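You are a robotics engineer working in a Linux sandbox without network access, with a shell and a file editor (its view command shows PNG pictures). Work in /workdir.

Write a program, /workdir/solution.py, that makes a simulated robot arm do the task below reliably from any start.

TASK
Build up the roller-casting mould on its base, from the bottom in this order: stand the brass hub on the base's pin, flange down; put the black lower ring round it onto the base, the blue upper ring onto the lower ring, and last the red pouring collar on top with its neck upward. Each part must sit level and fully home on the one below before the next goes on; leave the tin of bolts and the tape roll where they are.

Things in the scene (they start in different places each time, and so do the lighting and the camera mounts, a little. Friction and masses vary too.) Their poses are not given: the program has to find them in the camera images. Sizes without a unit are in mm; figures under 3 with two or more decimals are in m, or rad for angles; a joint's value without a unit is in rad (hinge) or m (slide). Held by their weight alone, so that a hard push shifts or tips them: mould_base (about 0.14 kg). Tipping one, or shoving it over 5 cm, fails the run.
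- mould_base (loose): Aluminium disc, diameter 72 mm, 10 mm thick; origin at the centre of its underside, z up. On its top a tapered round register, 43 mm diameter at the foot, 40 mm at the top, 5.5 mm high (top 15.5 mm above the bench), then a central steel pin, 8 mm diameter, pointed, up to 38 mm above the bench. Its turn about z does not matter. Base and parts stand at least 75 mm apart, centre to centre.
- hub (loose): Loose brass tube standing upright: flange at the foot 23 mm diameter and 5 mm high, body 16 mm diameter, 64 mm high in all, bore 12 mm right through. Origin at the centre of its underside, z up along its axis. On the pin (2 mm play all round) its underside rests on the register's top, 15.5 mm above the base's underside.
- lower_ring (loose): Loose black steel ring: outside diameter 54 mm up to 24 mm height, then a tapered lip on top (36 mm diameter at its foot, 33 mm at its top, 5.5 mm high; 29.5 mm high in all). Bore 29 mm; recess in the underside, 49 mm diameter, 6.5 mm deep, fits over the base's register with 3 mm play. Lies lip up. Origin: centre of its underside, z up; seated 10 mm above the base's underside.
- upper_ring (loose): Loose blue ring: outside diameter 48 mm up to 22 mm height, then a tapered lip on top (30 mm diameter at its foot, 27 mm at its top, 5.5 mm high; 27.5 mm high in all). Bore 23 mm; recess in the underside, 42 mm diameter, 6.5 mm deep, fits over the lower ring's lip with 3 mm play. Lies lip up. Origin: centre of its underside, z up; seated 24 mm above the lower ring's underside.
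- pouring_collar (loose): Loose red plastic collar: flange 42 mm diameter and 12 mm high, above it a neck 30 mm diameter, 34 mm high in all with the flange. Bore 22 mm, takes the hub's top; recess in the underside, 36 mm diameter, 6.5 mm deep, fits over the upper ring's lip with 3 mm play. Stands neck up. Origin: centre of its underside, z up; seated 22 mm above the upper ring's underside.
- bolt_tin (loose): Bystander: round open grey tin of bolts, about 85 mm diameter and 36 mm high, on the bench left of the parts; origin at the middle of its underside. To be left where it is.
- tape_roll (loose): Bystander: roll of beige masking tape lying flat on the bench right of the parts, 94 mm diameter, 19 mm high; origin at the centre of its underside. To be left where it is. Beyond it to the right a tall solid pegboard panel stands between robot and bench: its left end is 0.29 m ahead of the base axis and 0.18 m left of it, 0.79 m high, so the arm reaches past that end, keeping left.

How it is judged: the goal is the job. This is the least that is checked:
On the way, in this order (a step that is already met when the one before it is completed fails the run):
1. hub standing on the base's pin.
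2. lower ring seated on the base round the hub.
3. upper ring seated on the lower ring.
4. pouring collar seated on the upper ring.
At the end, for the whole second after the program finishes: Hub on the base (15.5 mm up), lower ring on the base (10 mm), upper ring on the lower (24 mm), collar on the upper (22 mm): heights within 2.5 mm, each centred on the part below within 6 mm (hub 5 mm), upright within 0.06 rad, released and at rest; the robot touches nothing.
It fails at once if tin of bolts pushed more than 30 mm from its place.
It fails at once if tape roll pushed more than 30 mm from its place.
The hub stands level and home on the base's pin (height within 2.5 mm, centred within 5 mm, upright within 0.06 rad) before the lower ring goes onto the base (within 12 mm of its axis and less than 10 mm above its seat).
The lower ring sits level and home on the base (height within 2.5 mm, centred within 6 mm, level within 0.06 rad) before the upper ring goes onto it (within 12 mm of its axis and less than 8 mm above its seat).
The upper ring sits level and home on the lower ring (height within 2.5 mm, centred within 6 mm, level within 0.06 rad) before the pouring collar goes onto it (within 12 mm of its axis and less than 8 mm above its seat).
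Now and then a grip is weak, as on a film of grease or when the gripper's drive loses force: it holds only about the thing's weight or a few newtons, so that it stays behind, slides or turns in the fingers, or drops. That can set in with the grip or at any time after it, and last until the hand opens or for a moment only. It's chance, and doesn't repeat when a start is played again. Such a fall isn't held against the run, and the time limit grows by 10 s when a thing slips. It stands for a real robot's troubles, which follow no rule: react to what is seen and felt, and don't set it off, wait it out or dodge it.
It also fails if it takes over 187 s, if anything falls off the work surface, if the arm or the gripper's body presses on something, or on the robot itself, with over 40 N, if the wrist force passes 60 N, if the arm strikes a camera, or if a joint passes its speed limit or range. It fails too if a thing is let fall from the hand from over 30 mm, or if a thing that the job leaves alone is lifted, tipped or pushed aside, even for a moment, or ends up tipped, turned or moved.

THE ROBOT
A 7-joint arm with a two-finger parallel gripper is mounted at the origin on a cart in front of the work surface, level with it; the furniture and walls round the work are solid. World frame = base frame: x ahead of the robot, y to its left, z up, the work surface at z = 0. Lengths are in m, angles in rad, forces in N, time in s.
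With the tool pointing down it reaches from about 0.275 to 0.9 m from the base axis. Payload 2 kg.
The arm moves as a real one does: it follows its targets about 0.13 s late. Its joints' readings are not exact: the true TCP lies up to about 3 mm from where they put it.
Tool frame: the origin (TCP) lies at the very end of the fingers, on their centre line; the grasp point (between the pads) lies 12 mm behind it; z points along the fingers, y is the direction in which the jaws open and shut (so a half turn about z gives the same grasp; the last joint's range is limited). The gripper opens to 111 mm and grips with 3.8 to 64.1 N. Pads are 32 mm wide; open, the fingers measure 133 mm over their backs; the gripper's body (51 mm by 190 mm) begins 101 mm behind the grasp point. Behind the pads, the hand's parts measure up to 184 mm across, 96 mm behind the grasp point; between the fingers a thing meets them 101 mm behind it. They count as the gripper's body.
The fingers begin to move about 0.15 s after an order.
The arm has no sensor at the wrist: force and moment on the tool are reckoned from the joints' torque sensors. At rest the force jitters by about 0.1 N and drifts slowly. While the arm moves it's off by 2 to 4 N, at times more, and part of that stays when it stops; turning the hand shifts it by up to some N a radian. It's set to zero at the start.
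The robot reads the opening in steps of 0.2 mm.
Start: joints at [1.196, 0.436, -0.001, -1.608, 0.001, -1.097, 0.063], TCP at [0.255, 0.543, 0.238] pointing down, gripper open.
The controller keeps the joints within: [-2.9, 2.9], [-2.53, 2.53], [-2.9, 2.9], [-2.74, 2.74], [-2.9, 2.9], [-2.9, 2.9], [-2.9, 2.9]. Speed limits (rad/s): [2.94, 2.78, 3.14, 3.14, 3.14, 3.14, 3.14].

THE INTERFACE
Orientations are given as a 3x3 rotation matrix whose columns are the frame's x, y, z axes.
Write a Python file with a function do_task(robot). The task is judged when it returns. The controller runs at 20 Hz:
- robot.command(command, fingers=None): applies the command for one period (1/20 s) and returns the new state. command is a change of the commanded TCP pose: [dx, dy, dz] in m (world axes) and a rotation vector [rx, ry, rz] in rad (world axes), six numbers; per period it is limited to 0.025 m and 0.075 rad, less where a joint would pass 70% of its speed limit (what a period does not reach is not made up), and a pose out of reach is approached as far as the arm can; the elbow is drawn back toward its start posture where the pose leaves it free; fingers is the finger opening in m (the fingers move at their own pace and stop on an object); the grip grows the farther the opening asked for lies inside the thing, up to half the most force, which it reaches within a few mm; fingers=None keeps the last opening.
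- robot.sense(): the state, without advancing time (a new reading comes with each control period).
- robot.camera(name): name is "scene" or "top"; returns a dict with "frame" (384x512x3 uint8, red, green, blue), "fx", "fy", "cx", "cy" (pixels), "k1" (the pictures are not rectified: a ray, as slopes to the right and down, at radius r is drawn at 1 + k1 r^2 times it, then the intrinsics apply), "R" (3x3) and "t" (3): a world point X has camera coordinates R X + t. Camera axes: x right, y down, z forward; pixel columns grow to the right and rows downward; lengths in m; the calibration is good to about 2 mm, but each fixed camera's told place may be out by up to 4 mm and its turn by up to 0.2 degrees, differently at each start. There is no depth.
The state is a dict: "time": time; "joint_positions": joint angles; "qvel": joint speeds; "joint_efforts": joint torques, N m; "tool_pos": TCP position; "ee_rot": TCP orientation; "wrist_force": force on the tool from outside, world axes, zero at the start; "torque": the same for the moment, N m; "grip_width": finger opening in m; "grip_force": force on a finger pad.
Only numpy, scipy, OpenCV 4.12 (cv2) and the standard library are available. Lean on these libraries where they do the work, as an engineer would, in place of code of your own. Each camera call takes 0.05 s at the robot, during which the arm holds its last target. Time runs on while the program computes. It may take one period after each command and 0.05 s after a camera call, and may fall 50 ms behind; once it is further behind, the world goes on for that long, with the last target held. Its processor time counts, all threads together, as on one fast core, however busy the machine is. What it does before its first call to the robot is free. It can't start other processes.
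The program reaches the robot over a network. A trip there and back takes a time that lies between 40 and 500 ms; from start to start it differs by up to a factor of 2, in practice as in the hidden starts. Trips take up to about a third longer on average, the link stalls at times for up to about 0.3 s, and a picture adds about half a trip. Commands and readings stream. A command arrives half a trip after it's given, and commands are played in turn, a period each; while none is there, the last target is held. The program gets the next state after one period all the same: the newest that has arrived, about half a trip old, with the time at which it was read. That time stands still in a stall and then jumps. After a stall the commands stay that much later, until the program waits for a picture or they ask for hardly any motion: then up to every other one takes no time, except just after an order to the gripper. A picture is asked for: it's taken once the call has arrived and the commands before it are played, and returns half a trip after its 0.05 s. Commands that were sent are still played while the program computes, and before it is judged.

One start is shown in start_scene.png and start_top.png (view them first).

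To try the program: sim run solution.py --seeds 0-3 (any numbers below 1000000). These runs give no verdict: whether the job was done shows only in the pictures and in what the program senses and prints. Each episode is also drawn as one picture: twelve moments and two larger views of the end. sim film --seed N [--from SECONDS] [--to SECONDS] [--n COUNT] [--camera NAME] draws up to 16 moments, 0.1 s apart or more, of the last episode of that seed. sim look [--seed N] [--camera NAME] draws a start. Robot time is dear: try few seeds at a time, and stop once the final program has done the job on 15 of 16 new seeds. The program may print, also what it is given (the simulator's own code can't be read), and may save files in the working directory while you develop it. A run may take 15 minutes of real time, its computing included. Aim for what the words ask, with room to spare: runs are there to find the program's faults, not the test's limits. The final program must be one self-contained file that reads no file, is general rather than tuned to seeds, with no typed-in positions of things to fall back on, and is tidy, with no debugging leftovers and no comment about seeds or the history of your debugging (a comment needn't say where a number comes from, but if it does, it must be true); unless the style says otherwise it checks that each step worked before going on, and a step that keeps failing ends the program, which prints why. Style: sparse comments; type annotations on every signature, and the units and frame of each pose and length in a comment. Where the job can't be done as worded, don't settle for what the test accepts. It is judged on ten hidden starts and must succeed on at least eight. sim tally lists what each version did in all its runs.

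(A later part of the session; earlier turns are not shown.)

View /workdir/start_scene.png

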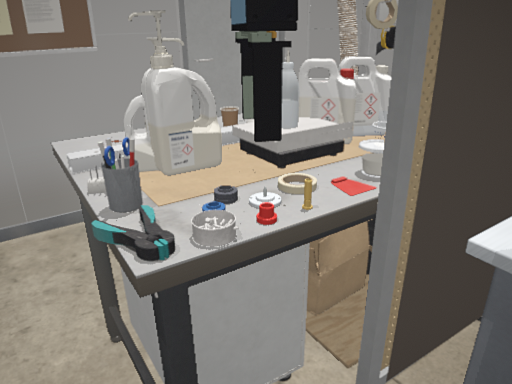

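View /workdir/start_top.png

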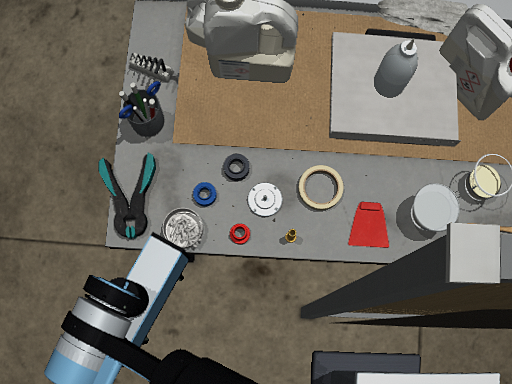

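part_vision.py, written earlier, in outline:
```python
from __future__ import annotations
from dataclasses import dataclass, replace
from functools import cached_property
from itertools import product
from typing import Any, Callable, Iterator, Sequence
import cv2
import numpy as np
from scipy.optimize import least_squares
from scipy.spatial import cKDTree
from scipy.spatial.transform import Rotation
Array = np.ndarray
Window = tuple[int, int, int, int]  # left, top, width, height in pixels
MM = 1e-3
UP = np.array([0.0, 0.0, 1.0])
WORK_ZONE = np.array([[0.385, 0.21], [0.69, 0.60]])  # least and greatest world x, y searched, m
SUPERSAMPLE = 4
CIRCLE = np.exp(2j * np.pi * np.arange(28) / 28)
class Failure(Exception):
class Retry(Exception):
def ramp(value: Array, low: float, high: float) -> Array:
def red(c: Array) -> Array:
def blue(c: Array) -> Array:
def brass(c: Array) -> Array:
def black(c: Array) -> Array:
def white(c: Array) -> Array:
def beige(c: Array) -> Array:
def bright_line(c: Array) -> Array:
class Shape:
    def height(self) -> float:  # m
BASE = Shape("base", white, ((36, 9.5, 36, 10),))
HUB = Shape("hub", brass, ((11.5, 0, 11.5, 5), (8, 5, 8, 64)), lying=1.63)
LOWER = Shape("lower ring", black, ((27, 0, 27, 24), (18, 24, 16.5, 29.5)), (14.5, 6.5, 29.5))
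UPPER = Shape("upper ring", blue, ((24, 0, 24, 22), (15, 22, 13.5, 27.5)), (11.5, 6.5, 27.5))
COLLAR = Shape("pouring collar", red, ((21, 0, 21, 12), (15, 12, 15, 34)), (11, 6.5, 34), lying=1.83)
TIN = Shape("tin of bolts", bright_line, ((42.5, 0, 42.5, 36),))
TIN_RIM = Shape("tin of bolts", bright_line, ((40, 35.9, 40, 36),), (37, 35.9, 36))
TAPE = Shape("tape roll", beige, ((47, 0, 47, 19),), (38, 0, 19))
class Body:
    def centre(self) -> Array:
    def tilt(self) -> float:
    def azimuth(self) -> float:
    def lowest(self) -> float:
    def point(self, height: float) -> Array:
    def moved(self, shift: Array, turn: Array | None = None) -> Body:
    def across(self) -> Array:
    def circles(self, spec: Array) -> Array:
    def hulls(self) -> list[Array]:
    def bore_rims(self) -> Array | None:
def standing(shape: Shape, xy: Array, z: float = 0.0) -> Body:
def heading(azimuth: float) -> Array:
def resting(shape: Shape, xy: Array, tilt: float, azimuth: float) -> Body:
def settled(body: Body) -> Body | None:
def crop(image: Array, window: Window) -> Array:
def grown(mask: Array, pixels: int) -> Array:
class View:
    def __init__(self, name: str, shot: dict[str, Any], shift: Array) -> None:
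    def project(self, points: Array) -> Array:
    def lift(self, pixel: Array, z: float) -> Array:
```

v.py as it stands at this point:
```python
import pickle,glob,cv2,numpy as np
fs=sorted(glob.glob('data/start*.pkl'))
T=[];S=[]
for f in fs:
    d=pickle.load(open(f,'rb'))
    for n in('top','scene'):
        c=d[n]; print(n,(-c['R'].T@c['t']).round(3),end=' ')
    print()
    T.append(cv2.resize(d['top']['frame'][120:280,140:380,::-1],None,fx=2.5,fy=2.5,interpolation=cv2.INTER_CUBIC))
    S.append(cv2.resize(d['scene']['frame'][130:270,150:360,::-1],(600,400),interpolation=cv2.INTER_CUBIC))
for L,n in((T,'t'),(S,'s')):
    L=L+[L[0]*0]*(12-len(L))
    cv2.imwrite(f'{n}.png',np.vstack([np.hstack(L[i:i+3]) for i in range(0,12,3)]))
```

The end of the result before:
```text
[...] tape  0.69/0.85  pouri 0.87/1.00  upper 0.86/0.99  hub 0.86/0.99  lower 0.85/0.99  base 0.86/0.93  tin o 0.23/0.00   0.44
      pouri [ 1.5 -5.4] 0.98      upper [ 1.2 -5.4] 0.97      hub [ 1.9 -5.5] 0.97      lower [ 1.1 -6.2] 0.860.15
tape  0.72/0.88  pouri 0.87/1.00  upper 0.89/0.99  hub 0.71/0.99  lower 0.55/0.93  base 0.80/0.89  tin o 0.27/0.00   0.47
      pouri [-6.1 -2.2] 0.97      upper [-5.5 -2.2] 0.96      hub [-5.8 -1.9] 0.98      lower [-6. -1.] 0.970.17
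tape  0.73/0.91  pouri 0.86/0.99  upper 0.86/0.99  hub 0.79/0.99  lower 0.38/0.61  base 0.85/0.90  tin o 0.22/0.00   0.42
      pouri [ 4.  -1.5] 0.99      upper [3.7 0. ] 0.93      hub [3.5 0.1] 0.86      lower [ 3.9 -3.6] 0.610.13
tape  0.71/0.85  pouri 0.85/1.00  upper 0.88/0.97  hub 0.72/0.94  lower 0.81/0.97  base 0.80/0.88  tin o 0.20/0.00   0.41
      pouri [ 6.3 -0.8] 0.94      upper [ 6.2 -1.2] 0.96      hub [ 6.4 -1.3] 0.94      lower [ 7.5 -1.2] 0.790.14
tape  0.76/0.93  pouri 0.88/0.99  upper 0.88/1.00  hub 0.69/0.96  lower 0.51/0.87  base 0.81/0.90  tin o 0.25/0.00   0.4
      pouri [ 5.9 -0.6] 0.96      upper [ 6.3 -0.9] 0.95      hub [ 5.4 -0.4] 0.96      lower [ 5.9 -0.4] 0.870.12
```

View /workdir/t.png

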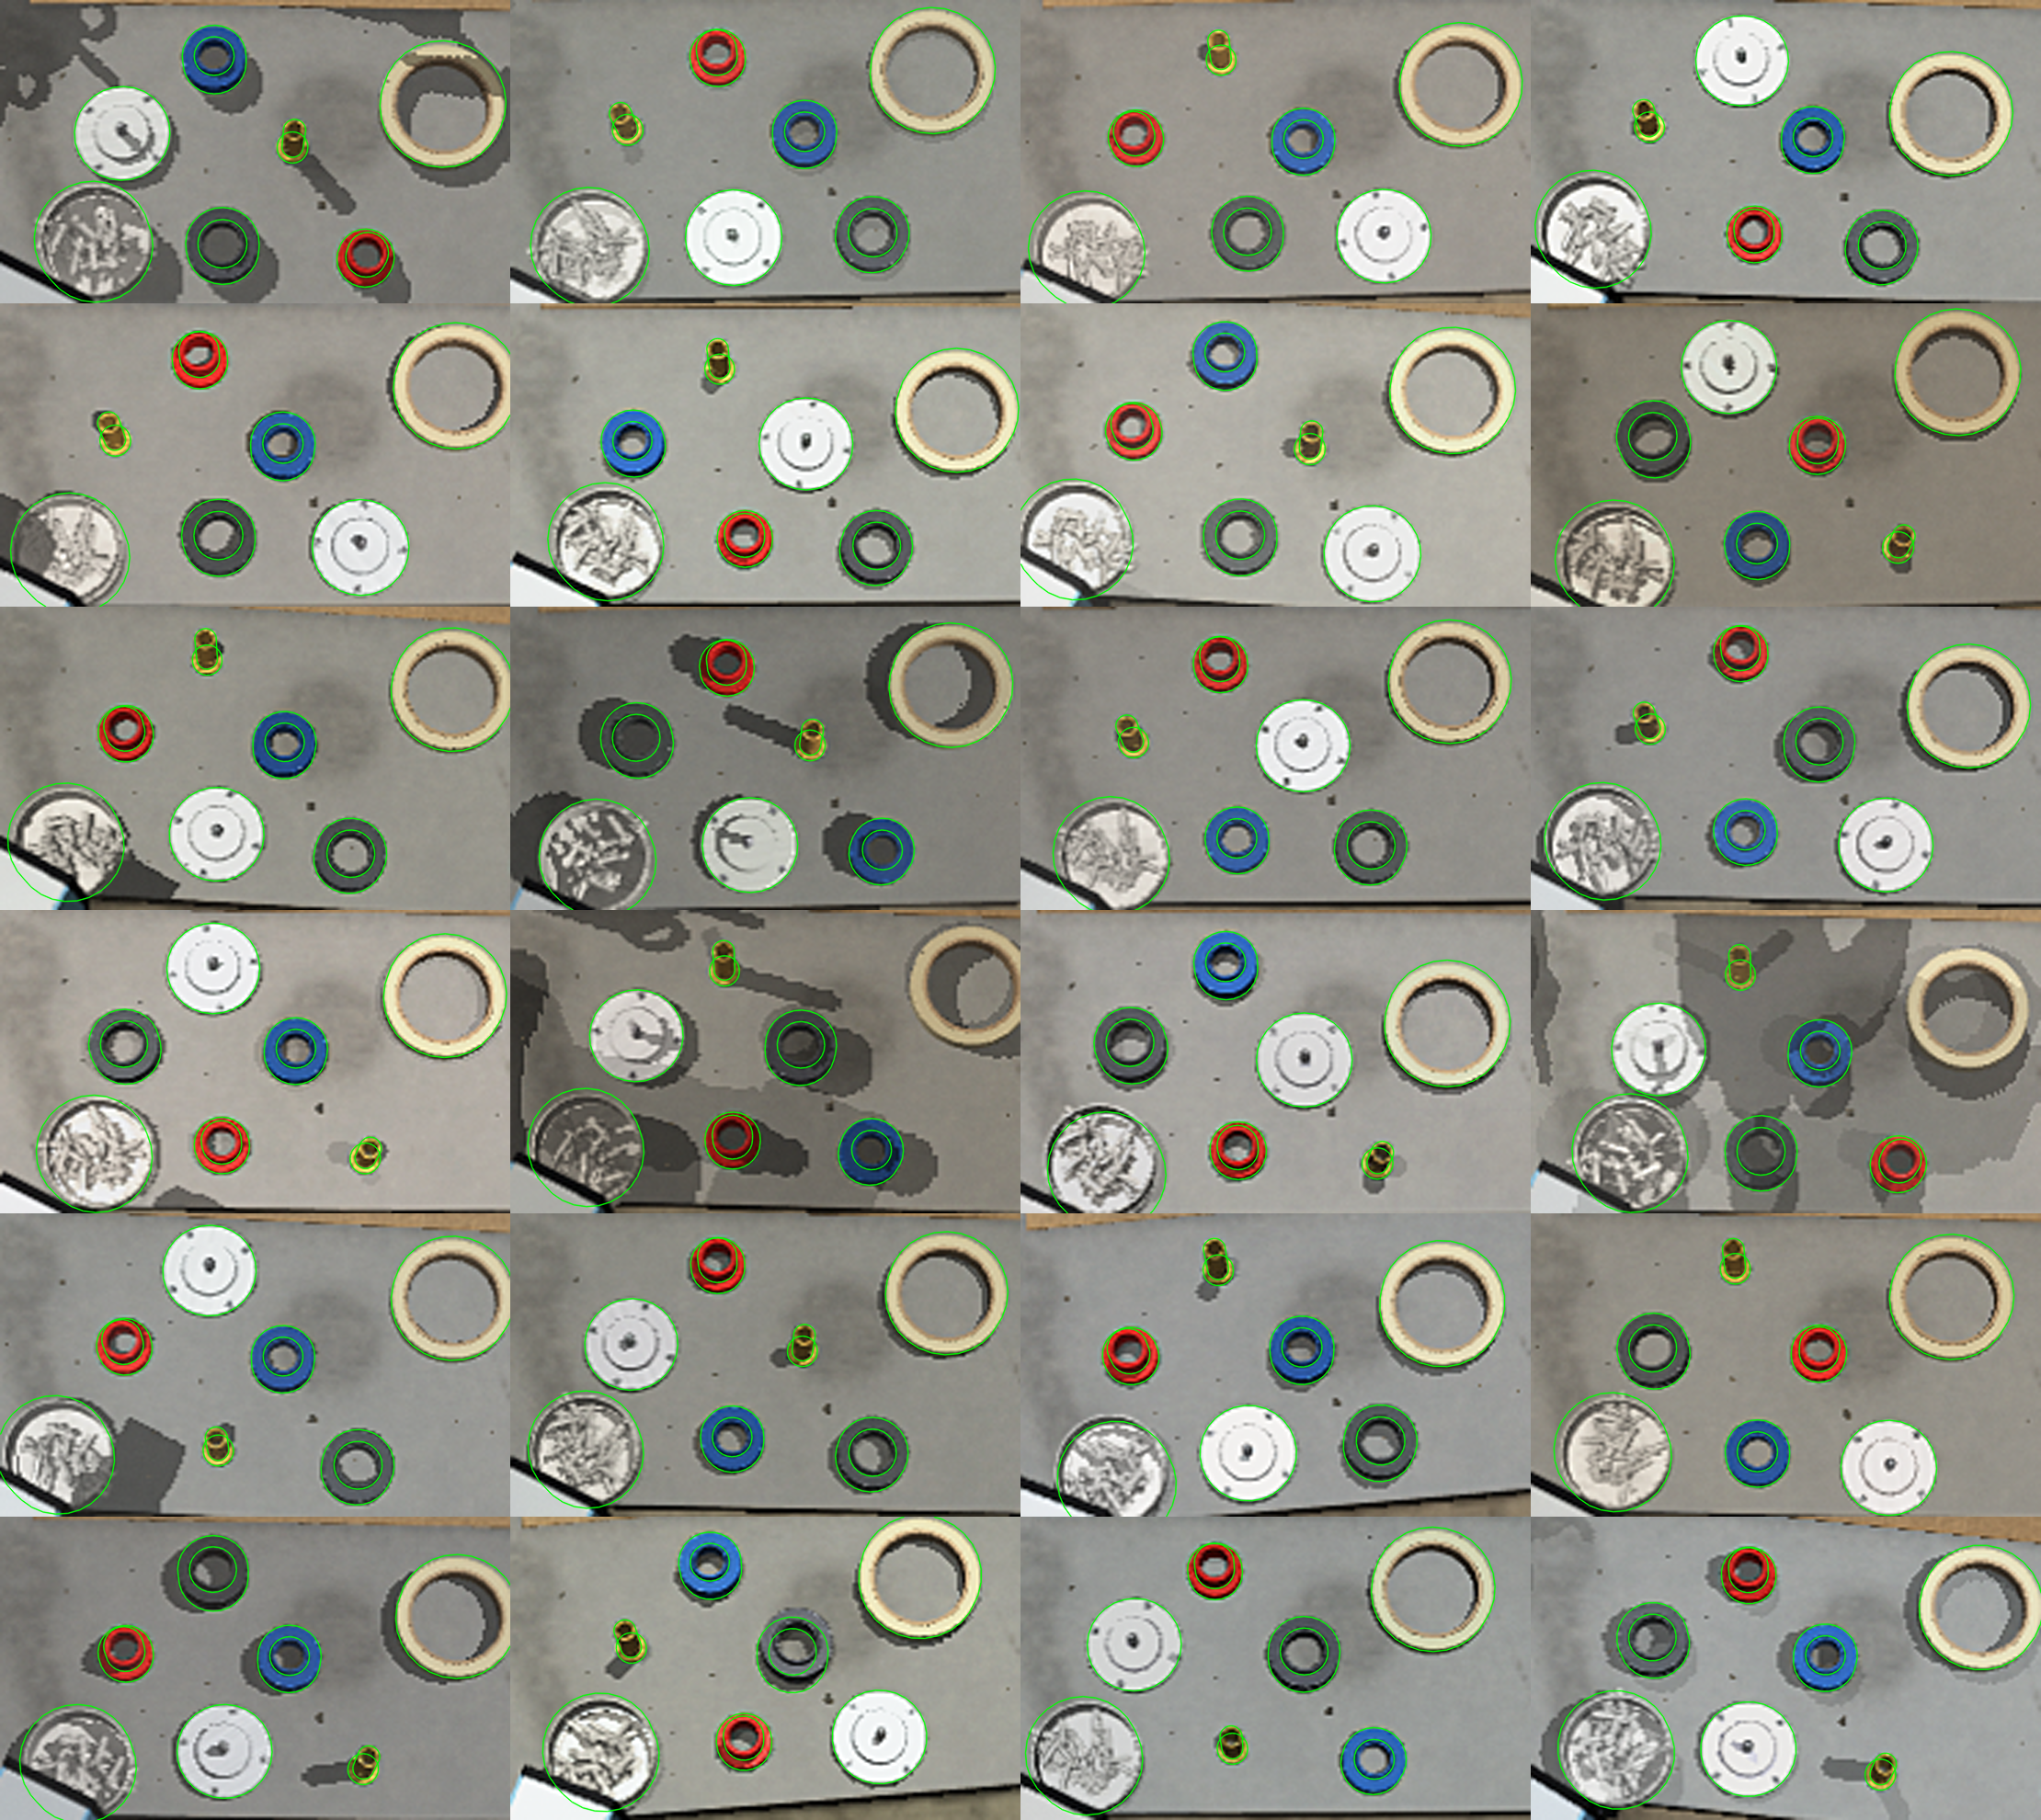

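```bash
cd /workdir; cat > hard.py <<'E'
import pickle,glob
from part_vision import *
fs=sorted(glob.glob('data/start*.pkl'))[10:];rows=[]
for i in (0,13,15,21,9,20):
    d=pickle.load(open(fs[i],'rb')); r=[]
    for n in('top','scene'):
        v=View(n,d[n],np.zeros(3)); c=v.project(np.array([.49,.40,0.01])).astype(int); w=(c[0]-70,c[1]-50,160,100)
        col=crop(v.colour,w); im=crop(d[n]['frame'],w)[...,::-1]
        r+=[im,np.repeat((black(col)*255).astype(np.uint8)[...,None],3,2)]
        if n=='top': r.append(cv2.applyColorMap((ramp(col[...,2]/col[...,0],.8,1.25)*255).astype(np.uint8),cv2.COLORMAP_TURBO))
    rows.append(np.hstack(r))
cv2.imwrite('z.png',cv2.resize(np.vstack(rows),None,fx=2.7,fy=2.7,interpolation=cv2.INTER_CUBIC))
E
python3 hard.py
```

View /workdir/z.png

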